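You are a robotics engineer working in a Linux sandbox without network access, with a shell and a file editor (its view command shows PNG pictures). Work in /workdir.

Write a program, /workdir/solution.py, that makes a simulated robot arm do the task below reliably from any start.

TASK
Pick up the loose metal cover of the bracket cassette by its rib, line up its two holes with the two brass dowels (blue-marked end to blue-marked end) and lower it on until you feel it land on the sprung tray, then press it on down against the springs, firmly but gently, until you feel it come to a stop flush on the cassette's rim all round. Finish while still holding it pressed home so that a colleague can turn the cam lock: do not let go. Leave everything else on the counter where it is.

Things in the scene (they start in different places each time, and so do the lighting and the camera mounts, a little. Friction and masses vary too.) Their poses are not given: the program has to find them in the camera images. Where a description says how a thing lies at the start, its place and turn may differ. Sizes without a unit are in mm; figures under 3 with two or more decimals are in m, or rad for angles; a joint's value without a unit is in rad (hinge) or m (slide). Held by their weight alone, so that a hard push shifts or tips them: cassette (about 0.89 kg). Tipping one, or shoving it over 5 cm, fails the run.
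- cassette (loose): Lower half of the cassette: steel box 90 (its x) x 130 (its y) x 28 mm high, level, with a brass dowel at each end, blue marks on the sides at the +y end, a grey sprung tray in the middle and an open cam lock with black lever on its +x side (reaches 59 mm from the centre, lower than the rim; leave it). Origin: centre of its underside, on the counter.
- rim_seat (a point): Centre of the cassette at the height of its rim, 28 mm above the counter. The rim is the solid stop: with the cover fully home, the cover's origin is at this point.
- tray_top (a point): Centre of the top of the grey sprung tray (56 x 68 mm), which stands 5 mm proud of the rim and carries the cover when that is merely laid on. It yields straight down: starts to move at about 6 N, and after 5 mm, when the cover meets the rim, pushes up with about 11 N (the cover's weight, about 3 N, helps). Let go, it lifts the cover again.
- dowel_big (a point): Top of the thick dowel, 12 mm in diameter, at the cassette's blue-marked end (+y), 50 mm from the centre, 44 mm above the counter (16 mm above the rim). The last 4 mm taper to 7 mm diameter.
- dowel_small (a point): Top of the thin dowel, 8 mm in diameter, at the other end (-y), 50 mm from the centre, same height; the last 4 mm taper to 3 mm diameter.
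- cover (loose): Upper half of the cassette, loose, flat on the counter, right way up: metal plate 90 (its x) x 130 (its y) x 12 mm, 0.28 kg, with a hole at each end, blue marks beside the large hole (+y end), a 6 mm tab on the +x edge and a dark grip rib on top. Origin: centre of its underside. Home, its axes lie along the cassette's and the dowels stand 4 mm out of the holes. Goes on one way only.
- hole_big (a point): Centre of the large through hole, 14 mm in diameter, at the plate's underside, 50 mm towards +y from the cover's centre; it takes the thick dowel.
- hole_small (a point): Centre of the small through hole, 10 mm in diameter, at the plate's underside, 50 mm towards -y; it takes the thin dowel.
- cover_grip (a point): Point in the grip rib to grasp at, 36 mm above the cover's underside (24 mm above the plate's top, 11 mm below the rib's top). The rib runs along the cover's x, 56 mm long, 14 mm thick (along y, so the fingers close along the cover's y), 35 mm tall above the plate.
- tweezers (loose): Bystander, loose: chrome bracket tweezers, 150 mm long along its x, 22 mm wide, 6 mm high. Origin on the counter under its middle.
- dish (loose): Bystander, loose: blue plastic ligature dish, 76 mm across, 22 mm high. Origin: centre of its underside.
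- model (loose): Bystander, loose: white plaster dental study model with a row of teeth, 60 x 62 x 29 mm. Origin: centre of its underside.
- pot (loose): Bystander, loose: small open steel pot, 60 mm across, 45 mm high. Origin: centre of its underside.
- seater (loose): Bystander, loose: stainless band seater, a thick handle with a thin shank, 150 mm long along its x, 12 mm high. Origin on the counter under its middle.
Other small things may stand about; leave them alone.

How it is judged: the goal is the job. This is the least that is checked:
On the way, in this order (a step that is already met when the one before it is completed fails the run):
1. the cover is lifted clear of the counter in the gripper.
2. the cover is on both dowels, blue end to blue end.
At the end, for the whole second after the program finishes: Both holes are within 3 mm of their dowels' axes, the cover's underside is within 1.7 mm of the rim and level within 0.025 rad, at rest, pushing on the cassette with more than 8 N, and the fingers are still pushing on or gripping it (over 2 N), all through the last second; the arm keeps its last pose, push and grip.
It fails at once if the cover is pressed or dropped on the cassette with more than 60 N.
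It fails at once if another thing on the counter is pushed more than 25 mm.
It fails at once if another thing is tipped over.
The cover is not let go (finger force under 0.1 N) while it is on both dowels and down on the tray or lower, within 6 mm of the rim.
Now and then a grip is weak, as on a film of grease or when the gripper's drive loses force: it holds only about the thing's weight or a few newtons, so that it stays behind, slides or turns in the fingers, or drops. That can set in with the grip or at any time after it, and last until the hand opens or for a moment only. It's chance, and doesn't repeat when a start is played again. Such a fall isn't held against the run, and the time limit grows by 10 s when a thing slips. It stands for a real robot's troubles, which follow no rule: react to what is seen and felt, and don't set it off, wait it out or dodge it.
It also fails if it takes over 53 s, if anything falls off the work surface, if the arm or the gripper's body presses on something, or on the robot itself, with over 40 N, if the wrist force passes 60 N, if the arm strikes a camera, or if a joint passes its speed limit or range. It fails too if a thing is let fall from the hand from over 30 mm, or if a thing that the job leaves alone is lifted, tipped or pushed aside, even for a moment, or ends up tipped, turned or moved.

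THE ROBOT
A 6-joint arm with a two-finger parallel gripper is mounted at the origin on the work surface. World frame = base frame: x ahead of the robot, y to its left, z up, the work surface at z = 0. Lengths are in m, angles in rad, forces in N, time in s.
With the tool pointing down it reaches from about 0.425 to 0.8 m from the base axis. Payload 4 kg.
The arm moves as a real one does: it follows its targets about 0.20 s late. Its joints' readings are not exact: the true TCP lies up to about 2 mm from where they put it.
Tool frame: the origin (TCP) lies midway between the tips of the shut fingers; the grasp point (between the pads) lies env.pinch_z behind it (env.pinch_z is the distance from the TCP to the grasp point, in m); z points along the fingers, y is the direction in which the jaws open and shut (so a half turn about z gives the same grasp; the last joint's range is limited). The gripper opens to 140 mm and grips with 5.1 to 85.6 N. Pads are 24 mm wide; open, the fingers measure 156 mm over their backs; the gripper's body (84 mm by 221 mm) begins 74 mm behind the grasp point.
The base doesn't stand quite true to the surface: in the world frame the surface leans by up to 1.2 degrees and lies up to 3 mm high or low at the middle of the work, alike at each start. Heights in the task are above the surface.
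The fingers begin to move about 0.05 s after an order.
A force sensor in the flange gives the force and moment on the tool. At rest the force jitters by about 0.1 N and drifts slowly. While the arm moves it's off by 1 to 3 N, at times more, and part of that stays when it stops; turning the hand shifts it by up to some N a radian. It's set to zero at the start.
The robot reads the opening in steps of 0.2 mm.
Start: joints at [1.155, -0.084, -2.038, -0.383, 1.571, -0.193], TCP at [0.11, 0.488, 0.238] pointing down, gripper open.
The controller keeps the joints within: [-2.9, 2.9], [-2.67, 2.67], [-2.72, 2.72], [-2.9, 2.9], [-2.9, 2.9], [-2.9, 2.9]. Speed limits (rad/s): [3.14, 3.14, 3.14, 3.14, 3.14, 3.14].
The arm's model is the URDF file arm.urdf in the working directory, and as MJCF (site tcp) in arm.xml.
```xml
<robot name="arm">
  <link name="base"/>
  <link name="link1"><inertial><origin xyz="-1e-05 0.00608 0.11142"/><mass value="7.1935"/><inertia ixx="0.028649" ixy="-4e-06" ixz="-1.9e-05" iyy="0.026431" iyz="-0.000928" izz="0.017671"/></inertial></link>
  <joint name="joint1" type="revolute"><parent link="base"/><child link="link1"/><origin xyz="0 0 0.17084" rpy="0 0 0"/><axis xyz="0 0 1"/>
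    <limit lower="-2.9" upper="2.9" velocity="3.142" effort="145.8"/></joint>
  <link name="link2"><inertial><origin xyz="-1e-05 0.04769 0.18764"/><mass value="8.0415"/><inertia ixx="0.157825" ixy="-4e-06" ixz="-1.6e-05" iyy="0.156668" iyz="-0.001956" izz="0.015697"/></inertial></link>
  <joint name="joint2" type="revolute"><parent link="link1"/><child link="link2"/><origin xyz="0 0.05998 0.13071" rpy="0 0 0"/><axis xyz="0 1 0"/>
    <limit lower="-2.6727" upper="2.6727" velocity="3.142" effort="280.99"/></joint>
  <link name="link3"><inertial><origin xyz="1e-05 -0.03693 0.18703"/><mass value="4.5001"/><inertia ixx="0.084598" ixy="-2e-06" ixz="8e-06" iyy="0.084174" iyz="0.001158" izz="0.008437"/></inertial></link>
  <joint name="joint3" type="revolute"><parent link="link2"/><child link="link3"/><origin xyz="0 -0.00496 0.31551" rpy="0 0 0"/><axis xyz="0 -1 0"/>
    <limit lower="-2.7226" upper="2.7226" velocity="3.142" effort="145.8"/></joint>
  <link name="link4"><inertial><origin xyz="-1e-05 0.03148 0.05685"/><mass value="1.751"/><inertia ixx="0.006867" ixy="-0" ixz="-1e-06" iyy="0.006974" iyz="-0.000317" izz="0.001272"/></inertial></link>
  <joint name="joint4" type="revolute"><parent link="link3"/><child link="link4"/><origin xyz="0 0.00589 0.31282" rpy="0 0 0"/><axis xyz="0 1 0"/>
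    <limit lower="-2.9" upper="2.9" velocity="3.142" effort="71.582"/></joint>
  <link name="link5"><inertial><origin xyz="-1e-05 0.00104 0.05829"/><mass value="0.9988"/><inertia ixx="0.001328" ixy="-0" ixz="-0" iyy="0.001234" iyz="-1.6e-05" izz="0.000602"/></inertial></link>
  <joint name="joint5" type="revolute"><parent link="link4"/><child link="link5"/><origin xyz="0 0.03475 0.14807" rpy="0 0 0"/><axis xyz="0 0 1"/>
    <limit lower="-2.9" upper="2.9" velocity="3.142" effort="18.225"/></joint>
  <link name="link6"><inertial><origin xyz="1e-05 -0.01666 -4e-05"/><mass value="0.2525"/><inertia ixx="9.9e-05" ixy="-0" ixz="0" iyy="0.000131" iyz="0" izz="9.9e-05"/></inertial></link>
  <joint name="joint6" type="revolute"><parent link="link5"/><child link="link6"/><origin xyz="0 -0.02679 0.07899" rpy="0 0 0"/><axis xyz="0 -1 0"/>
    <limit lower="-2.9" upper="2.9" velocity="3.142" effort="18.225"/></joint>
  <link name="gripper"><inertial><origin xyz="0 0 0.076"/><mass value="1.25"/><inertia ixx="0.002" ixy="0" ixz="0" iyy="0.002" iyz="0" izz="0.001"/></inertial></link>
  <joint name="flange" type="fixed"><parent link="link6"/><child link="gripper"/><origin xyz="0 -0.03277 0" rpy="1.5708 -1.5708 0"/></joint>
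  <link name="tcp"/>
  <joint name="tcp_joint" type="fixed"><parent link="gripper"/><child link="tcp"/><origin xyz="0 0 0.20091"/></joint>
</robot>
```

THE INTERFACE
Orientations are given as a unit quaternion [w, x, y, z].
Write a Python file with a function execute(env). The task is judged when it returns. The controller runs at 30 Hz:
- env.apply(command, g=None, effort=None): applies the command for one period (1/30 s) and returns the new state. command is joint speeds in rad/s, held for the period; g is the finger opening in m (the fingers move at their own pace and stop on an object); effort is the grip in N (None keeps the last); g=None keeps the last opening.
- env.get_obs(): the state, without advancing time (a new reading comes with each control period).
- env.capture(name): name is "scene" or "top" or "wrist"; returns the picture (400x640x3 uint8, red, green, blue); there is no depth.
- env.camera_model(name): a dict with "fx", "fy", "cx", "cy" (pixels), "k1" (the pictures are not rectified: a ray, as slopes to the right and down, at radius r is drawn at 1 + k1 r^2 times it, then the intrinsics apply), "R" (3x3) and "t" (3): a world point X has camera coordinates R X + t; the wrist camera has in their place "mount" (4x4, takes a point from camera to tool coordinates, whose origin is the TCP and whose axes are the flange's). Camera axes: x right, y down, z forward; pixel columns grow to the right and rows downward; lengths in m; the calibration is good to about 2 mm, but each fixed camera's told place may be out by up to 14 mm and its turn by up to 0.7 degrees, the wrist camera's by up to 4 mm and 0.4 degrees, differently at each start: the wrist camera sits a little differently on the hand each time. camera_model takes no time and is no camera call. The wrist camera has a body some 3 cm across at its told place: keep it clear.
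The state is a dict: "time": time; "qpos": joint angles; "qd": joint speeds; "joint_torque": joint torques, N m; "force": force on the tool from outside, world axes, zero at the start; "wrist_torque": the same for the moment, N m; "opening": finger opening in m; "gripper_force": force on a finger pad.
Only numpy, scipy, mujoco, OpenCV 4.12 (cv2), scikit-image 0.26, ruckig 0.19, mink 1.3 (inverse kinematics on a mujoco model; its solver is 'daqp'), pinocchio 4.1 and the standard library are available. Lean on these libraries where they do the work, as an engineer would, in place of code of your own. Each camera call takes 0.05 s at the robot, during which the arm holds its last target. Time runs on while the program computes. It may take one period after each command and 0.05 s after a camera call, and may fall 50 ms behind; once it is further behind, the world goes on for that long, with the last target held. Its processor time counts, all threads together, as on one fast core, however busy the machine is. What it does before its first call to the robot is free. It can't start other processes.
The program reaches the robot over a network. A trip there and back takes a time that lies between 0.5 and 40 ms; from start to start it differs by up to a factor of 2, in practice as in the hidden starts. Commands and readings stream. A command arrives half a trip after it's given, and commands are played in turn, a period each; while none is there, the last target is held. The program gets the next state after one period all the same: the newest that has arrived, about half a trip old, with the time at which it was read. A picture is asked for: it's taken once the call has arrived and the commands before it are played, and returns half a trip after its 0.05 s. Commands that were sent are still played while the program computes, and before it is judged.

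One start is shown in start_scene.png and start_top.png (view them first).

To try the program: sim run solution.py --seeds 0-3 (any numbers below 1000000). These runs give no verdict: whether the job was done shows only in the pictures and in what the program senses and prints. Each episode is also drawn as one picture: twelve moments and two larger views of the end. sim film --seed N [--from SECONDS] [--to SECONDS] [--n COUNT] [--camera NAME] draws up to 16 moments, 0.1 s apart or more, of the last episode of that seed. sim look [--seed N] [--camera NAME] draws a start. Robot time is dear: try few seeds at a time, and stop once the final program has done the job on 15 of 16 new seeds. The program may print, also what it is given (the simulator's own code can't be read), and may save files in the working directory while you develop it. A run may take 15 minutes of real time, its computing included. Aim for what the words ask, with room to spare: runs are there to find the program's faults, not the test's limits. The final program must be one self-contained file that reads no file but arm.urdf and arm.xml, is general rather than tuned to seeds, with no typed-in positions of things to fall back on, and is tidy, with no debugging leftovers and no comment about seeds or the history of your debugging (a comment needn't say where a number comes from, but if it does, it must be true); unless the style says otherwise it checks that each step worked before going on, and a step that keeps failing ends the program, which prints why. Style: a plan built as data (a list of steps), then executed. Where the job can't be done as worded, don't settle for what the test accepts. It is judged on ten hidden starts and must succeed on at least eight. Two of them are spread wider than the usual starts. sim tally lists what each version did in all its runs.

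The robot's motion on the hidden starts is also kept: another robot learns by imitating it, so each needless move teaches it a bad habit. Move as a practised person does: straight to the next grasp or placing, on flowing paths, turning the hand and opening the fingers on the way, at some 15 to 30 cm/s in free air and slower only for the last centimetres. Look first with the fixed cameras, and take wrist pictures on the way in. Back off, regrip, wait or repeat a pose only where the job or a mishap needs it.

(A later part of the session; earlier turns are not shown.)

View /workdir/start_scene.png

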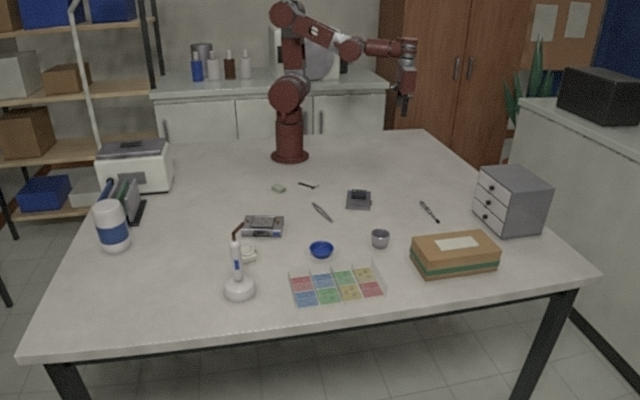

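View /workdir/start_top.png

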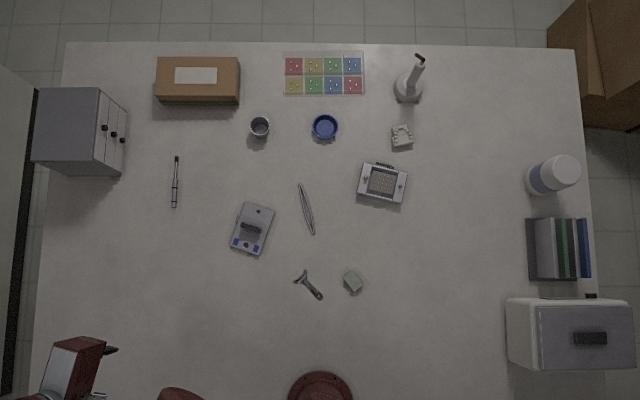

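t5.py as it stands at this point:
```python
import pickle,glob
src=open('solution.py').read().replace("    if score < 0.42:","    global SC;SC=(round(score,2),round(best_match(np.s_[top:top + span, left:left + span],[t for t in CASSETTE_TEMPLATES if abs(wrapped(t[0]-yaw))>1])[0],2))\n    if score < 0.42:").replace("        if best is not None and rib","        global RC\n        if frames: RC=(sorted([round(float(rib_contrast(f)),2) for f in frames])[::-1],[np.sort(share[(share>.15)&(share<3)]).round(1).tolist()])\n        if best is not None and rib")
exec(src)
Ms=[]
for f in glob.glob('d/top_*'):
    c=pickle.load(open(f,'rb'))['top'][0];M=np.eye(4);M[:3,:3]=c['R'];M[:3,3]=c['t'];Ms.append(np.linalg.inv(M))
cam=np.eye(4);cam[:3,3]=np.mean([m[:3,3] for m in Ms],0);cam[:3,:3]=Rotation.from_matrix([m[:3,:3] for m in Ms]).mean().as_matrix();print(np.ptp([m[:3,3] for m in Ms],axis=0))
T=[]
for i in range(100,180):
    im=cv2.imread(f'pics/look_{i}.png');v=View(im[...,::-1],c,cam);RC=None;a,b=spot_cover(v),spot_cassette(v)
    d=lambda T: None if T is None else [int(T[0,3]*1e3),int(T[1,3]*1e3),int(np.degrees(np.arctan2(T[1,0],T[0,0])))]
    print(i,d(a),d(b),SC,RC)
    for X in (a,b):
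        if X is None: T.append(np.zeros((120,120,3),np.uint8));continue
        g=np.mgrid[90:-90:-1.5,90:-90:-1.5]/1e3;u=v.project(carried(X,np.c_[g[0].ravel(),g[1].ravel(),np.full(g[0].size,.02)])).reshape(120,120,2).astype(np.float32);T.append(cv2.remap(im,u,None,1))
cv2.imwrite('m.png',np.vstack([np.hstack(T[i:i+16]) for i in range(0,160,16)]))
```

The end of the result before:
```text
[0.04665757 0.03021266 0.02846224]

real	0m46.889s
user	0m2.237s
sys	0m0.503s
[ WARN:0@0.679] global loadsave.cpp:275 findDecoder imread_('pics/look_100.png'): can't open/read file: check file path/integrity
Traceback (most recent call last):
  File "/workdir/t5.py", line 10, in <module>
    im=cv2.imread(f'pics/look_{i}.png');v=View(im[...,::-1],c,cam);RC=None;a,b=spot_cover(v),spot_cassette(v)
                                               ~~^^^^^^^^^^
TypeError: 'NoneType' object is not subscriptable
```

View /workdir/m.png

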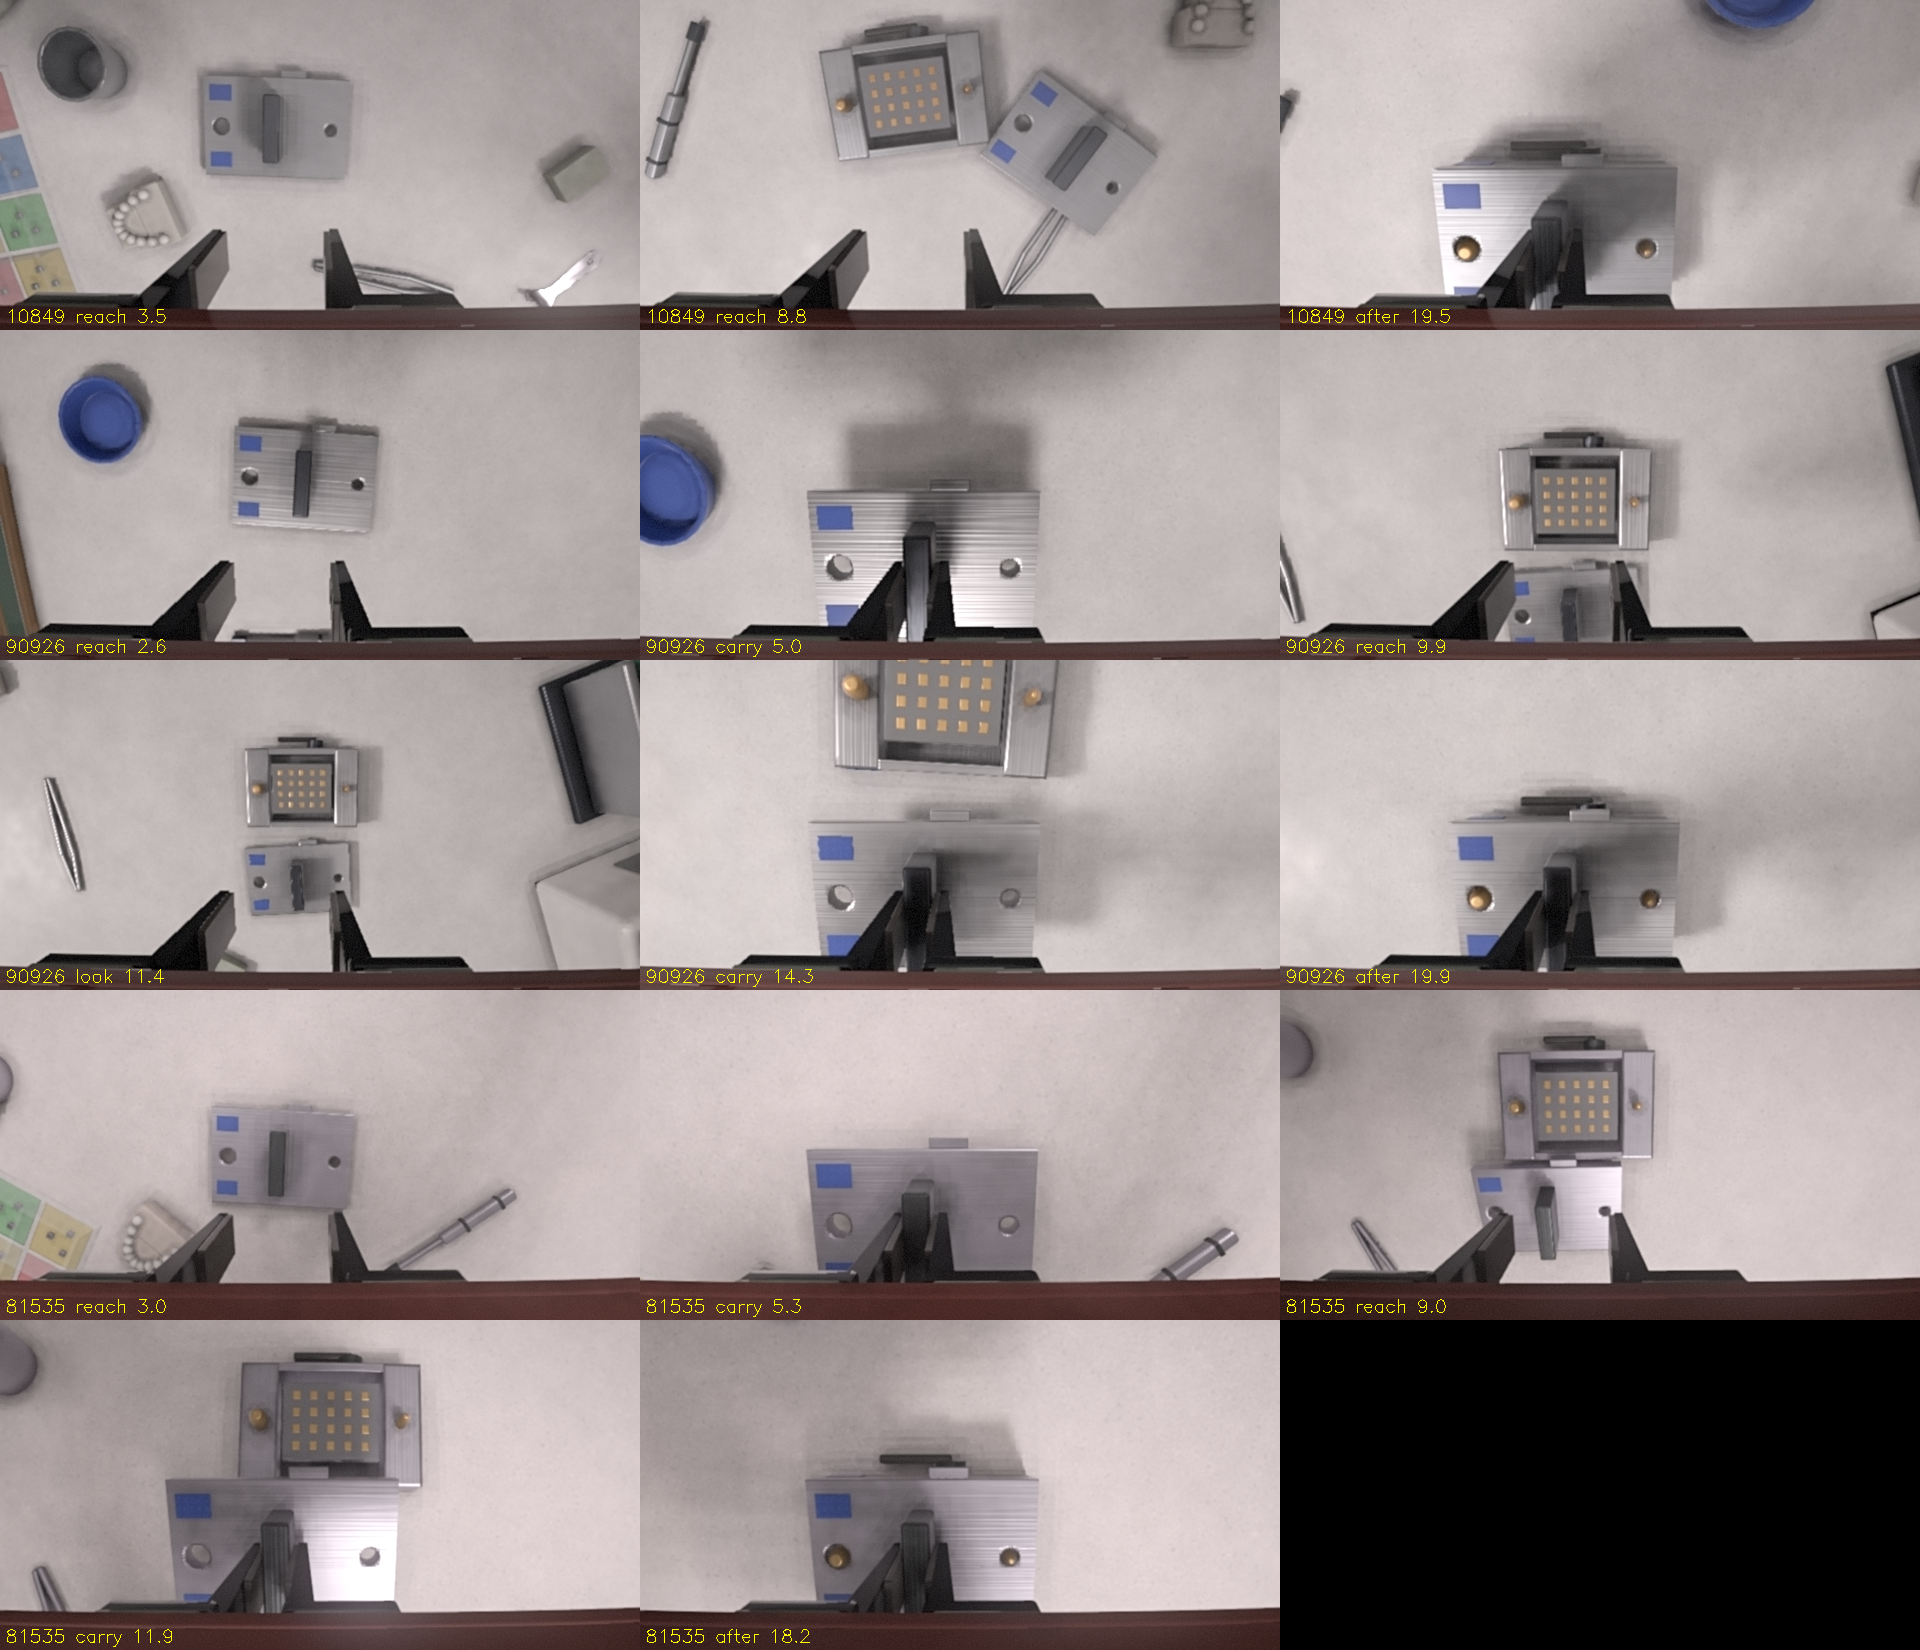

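```bash
cd /workdir; ls pics/look* | wc -l; ls -v pics/look* | tail -3; rm m.png; sed -i "s/^for i in range(100,180):/for i in sorted(int(f[10:-4]) for f in glob.glob('pics\/look_*'))[8:]:/; s/^cv2.imwrite/T+=[T[0]*0]*16\ncv2.imwrite/; s/range(0,160,16)/range(0,len(T)-16,16)/" t5.py; python t5.py
```

View /workdir/m.png

```text
88
pics/look_86.png
pics/look_87.png
pics/look_88.png
[0.04665757 0.03021266 0.02846224]
9 [405, -782, -28] [459, 131, 6] (0.79, 0.55) ([0.64, 0.63, -0.01, -0.9], [[0.2, 0.2, 0.2, 0.3, 0.4, 1.2, 1.3, 1.9]])
10 [541, -101, -86] [513, 80, 21] (0.83, 0.6) ([0.63, -0.02], [[1.0, 1.0]])
11 [597, 130, -159] [417, -234, -9] (0.64, 0.55) ([0.51, 0.01], [[0.8, 0.9]])
12 [488, 329, 85] [606, -141, -24] (0.74, 0.55) ([0.39, -0.07], [[0.8, 0.8]])
13 [496, 187, 130] [576, -198, -21] (0.73, 0.58) ([0.45, 0.01], [[1.3, 1.3]])
14 [539, 72, 28] [474, -210, 3] (0.72, 0.58) ([0.46, -0.02], [[0.8, 0.8]])
15 [650, -184, -143] [678, 62, -3] (0.68, 0.57) ([0.57, -0.02], [[0.4, 0.5, 0.7, 1.4, 1.5]])
16 [582, 87, -39] [561, -195, 15] (0.77, 0.56) ([0.6, -0.03], [[1.1, 1.1]])
17 [377, 154, 21] [582, -285, -9] (0.7, 0.59) ([0.55, -0.02], [[0.2, 0.4, 1.1, 1.2]])
18 [625, -209, -110] [582, 143, -9] (0.76, 0.58) ([0.62, -0.04], [[0.2, 0.4, 0.4, 1.2, 1.4]])
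19 [537, -114, 74] [405, 218, 3] (0.78, 0.62) ([0.59, 0.01], [[0.2, 0.2, 0.9, 1.1]])
20 [422, -729, 33] [456, -144, 12] (0.78, 0.59) ([0.53, 0.46, -0.07, -0.28], [[0.4, 0.4, 0.6, 0.6, 1.1, 1.3]])
21 [582, 167, 130] [618, -36, -27] (0.7, 0.6) ([0.64, -0.01], [[1.2, 1.2]])
22 [433, 204, 77] [492, -231, 9] (0.77, 0.58) ([0.48, -0.03], [[1.1, 1.2]])
23 [464, -368, 100] [450, 248, 12] (0.67, 0.55) ([0.65, -0.01], [[1.2, 1.2]])
24 [638, -263, 6] [465, 95, 21] (0.77, 0.64) ([0.53, -0.01], [[0.2, 1.3, 1.3]])
25 [582, 221, -103] [501, -276, 27] (0.68, 0.48) ([0.43, -0.11], [[1.0, 1.1]])
26 [411, 279, -144] [648, -162, -6] (0.54, 0.47) ([0.54, 0.02], [[0.2, 0.9, 0.9]])
27 [641, -173, -111] [645, 146, -15] (0.74, 0.55) ([0.49, 0.44, 0.28, -0.36], [[0.2, 0.2, 0.4, 0.4, 1.4, 1.5]])
28 [597, 55, -121] [606, -276, -21] (0.7, 0.54) ([0.62, -0.05], [[0.2, 0.2, 1.2, 1.3]])
29 [464, 130, 43] [600, -162, 9] (0.76, 0.57) ([0.68, -0.03], [[0.2, 0.2, 0.5, 0.5, 1.1, 1.3]])
30 [528, 312, -8] [618, -87, 6] (0.71, 0.59) ([0.46, 0.01], [[0.7, 0.8]])
31 [520, 172, -159] [552, -333, -15] (0.62, 0.55) ([0.41, -0.02], [[0.5, 0.7]])
32 [462, -215, -116] [555, 158, -18] (0.69, 0.61) ([0.57, -0.01], [[0.3, 1.2, 1.2]])
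33 [608, -89, 118] [471, 263, 15] (0.77, 0.55) ([0.53, 0.01], [[0.9, 0.9]])
34 [442, 320, -63] [591, -249, -15] (0.71, 0.53) ([0.48, -0.05], [[0.6, 0.6]])
35 [573, 116, -81] [495, -222, 29] (0.73, 0.62) ([0.55, -0.0], [[0.7, 0.7]])
36 [588, 226, 54] [492, -276, 24] (0.72, 0.62) ([0.55, 0.01], [[0.8, 0.8]])
37 [489, -80, -138] [540, 272, -6] (0.79, 0.59) ([0.52, -0.0], [[0.2, 0.3, 0.5, 1.0, 1.0, 1.1]])
38 [536, -234, -108] [540, 263, 24] (0.76, 0.56) ([0.53, -0.01], [[0.2, 0.2, 0.2, 0.3, 0.3, 1.0, 1.4, 1.5, 2.5]])
39 [418, -274, 107] [477, 155, -6] (0.64, 0.48) ([0.6, 0.48, 0.29, -0.03], [[0.2, 0.4, 1.0, 1.1, 1.2, 1.3]])
40 [439, -760, -1] [570, -183, -21] (0.73, 0.57) ([0.71, 0.51, -0.09, -0.13], [[0.2, 0.4, 0.6, 0.9, 1.5, 1.6]])
41 [479, -174, 112] [504, 257, 24] (0.57, 0.55) ([0.54, 0.42, 0.28, -0.02], [[0.2, 0.3, 0.4, 0.5, 1.3, 1.4, 1.5]])
42 [474, 104, -109] [582, -243, -3] (0.75, 0.55) ([0.43, -0.01], [[0.2, 0.2, 0.2, 0.3, 0.4, 0.6, 0.9, 0.9]])
43 [501, -151, -96] [387, 284, 18] (0.78, 0.56) ([0.4, -0.02], [[0.2, 0.4, 0.8, 1.0, 1.0]])
44 [482, -732, 4] [531, -333, 29] (0.76, 0.58) ([0.49, 0.46, 0.46, 0.33, 0.31, -0.03], [[0.4, 0.7, 1.2, 1.2, 2.0]])
45 [669, 137, -117] [618, -315, -6] (0.71, 0.52) ([0.45, -0.05], [[1.0, 1.1]])
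46 [547, 262, 169] [600, -336, 9] (0.71, 0.58) ([0.62, -0.01], [[0.2, 0.9, 0.9, 0.9, 1.0, 1.6]])
47 [546, 291, 93] [648, -114, 27] (0.68, 0.55) ([0.48, -0.01], [[0.7, 0.8]])
48 [382, -722, -1] [459, -147, -24] (0.74, 0.62) ([0.57, 0.53, 0.45, -0.08, -0.12, -0.15], [[0.3, 0.8, 0.8, 0.8, 0.8]])
49 [481, -198, 14] [453, 149, -18] (0.76, 0.54) ([0.6, 0.55, 0.5, 0.37, 0.06, -0.0, -0.04, -0.09, -0.53, -0.55], [[0.3, 0.4, 0.8, 1.0, 1.1, 1.3, 1.4]])
50 [527, 153, -1] [525, -60, -15] (0.71, 0.6) ([0.52, 0.41, 0.18, -0.04], [[0.3, 0.5, 0.6, 1.0, 1.0]])
51 [526, -319, 173] [642, 194, 27] (0.75, 0.56) ([0.51, -0.02], [[0.9, 0.9]])
52 [545, 111, 138] [567, -105, 12] (0.67, 0.51) ([0.54, -0.14], [[1.0, 1.1]])
53 [496, -282, 130] [537, 230, -21] (0.77, 0.54) ([0.38, 0.01], [[0.9, 1.0]])
54 [552, 123, 54] [459, -228, -18] (0.73, 0.56) ([0.63, -0.05], [[0.2, 1.2, 1.3]])
55 [516, 113, 95] [501, -222, 3] (0.72, 0.57) ([0.49, -0.01], [[0.2, 0.3, 0.9, 1.0]])
56 [533, -279, -95] [579, 188, 3] (0.73, 0.64) ([0.55, -0.02], [[0.2, 0.3, 0.4, 0.6, 0.7]])
57 [476, -237, 45] [441, 128, 12] (0.74, 0.67) ([0.56, -0.0], [[0.2, 0.3, 1.0, 1.1]])
58 [598, 44, 19] [528, -291, 15] (0.58, 0.48) ([0.5, -0.02], [[1.0, 1.1]])
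59 [526, 243, 33] [519, -231, -9] (0.76, 0.57) ([0.7, 0.59, 0.01, 0.0], [[0.3, 1.1, 1.5, 1.5, 2.0]])
60 [637, -182, 135] [540, 296, 9] (0.55, 0.5) ([0.46, -0.02], [[0.2, 0.3, 0.4, 1.1, 1.2]])
61 [490, -251, -175] [516, 296, 3] (0.72, 0.6) ([0.64, -0.03], [[0.3, 0.5, 0.9, 0.9]])
62 [603, 225, -54] [573, -243, 21] (0.74, 0.55) ([0.44, -0.01], [[1.2, 1.2]])
63 [654, 63, 55] [624, -189, -12] (0.71, 0.54) ([0.62, -0.02], [[0.2, 0.7, 0.8, 1.0, 1.1]])
64 [485, 296, -139] [582, -30, 9] (0.64, 0.57) ([0.63, 0.02], [[0.3, 0.3, 0.3, 1.0, 1.1]])
65 [501, -336, -113] [426, 275, -24] (0.76, 0.6) ([0.56, -0.01], [[0.2, 0.2, 0.5, 0.6, 0.6, 0.7]])
66 [572, -96, -151] [483, 149, -18] (0.81, 0.59) ([0.53, -0.03], [[1.2, 1.3]])
67 [611, -245, -25] [663, 203, 3] (0.7, 0.59) ([0.38, -0.01], [[0.9, 1.1]])
68 [484, -226, 171] [549, 116, -12] (0.74, 0.6) ([0.5, -0.03], [[1.2, 1.2, 1.3, 2.1]])
69 [545, -57, -7] [624, 227, -15] (0.74, 0.62) ([0.55, -0.03], [[0.5, 1.1, 1.2, 1.2]])
70 [598, -281, -120] [573, 146, 9] (0.68, 0.59) ([0.56, -0.03], [[0.2, 0.3, 0.4, 0.7, 0.7]])
71 [567, -163, -103] [585, 113, 18] (0.74, 0.65) ([0.5, 0.49, 0.45, 0.33, 0.32, -0.03], [[0.2, 0.3, 0.3, 0.4, 0.5, 1.3, 1.4]])
72 [550, 214, -70] [612, -165, 21] (0.73, 0.6) ([0.51, -0.01], [[0.6, 0.8]])
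73 [611, 171, 83] [606, -249, -18] (0.75, 0.58) ([0.57, -0.1], [[1.3, 1.3]])
74 [509, 131, -25] [492, -267, 24] (0.76, 0.54) ([0.45, 0.0], [[0.7, 0.8]])
75 [522, -192, -27] [507, 140, -15] (0.74, 0.64) ([0.5, 0.0], [[1.1, 1.2]])
76 [544, 55, 80] [414, -294, -18] (0.61, 0.56) ([0.59, -0.03], [[0.3, 0.4, 0.9, 1.0, 1.1]])
77 [546, 114, -114] [468, -285, 18] (0.75, 0.54) ([0.54, -0.02], [[0.4, 1.3, 1.3]])
78 [578, 56, -37] [495, -183, 12] (0.75, 0.56) ([0.44, 0.0], [[0.2, 0.3, 0.9, 0.9]])
79 [574, -252, 141] [405, 155, 27] (0.78, 0.57) ([0.52, -0.02], [[0.2, 0.3, 0.6, 0.6, 0.8]])
80 [473, 191, 8] [525, -54, -12] (0.74, 0.54) ([0.49, 0.0], [[0.7, 0.8]])
81 [482, -240, -175] [417, 194, -9] (0.74, 0.55) ([0.59, 0.35, -0.02, -0.54], [[0.2, 0.3, 0.3, 1.3, 1.5, 1.7]])
82 [387, -182, -39] [522, 161, 3] (0.67, 0.57) ([0.46, -0.0], [[0.7, 0.8, 2.3]])
83 [570, -71, 85] [525, 155, -3] (0.69, 0.62) ([0.36, -0.01], [[1.2, 1.2]])
84 [608, -216, 167] [585, 65, -24] (0.67, 0.59) ([0.5, -0.03], [[0.7, 1.5, 1.5]])
85 [610, 134, -121] [525, -186, 21] (0.7, 0.52) ([0.62, -0.08], [[0.2, 0.2, 0.7, 1.0, 1.0]])
86 [504, -346, 85] [585, 251, 0] (0.7, 0.55) ([0.51, -0.02], [[0.2, 0.4, 0.7, 1.2, 1.2]])
87 [503, -276, -1] [501, 188, 15] (0.76, 0.57) ([0.64, -0.01], [[0.4, 0.8, 0.9]])
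88 [400, -723, 0] [606, -57, -21] (0.73, 0.56) ([0.81, 0.49, 0.47, 0.45, 0.24, -0.03, -0.44, -0.45, -0.86, -1.15], [[0.3, 0.4, 0.7, 0.7, 1.1, 1.2, 1.3, 1.3, 1.5]])
```

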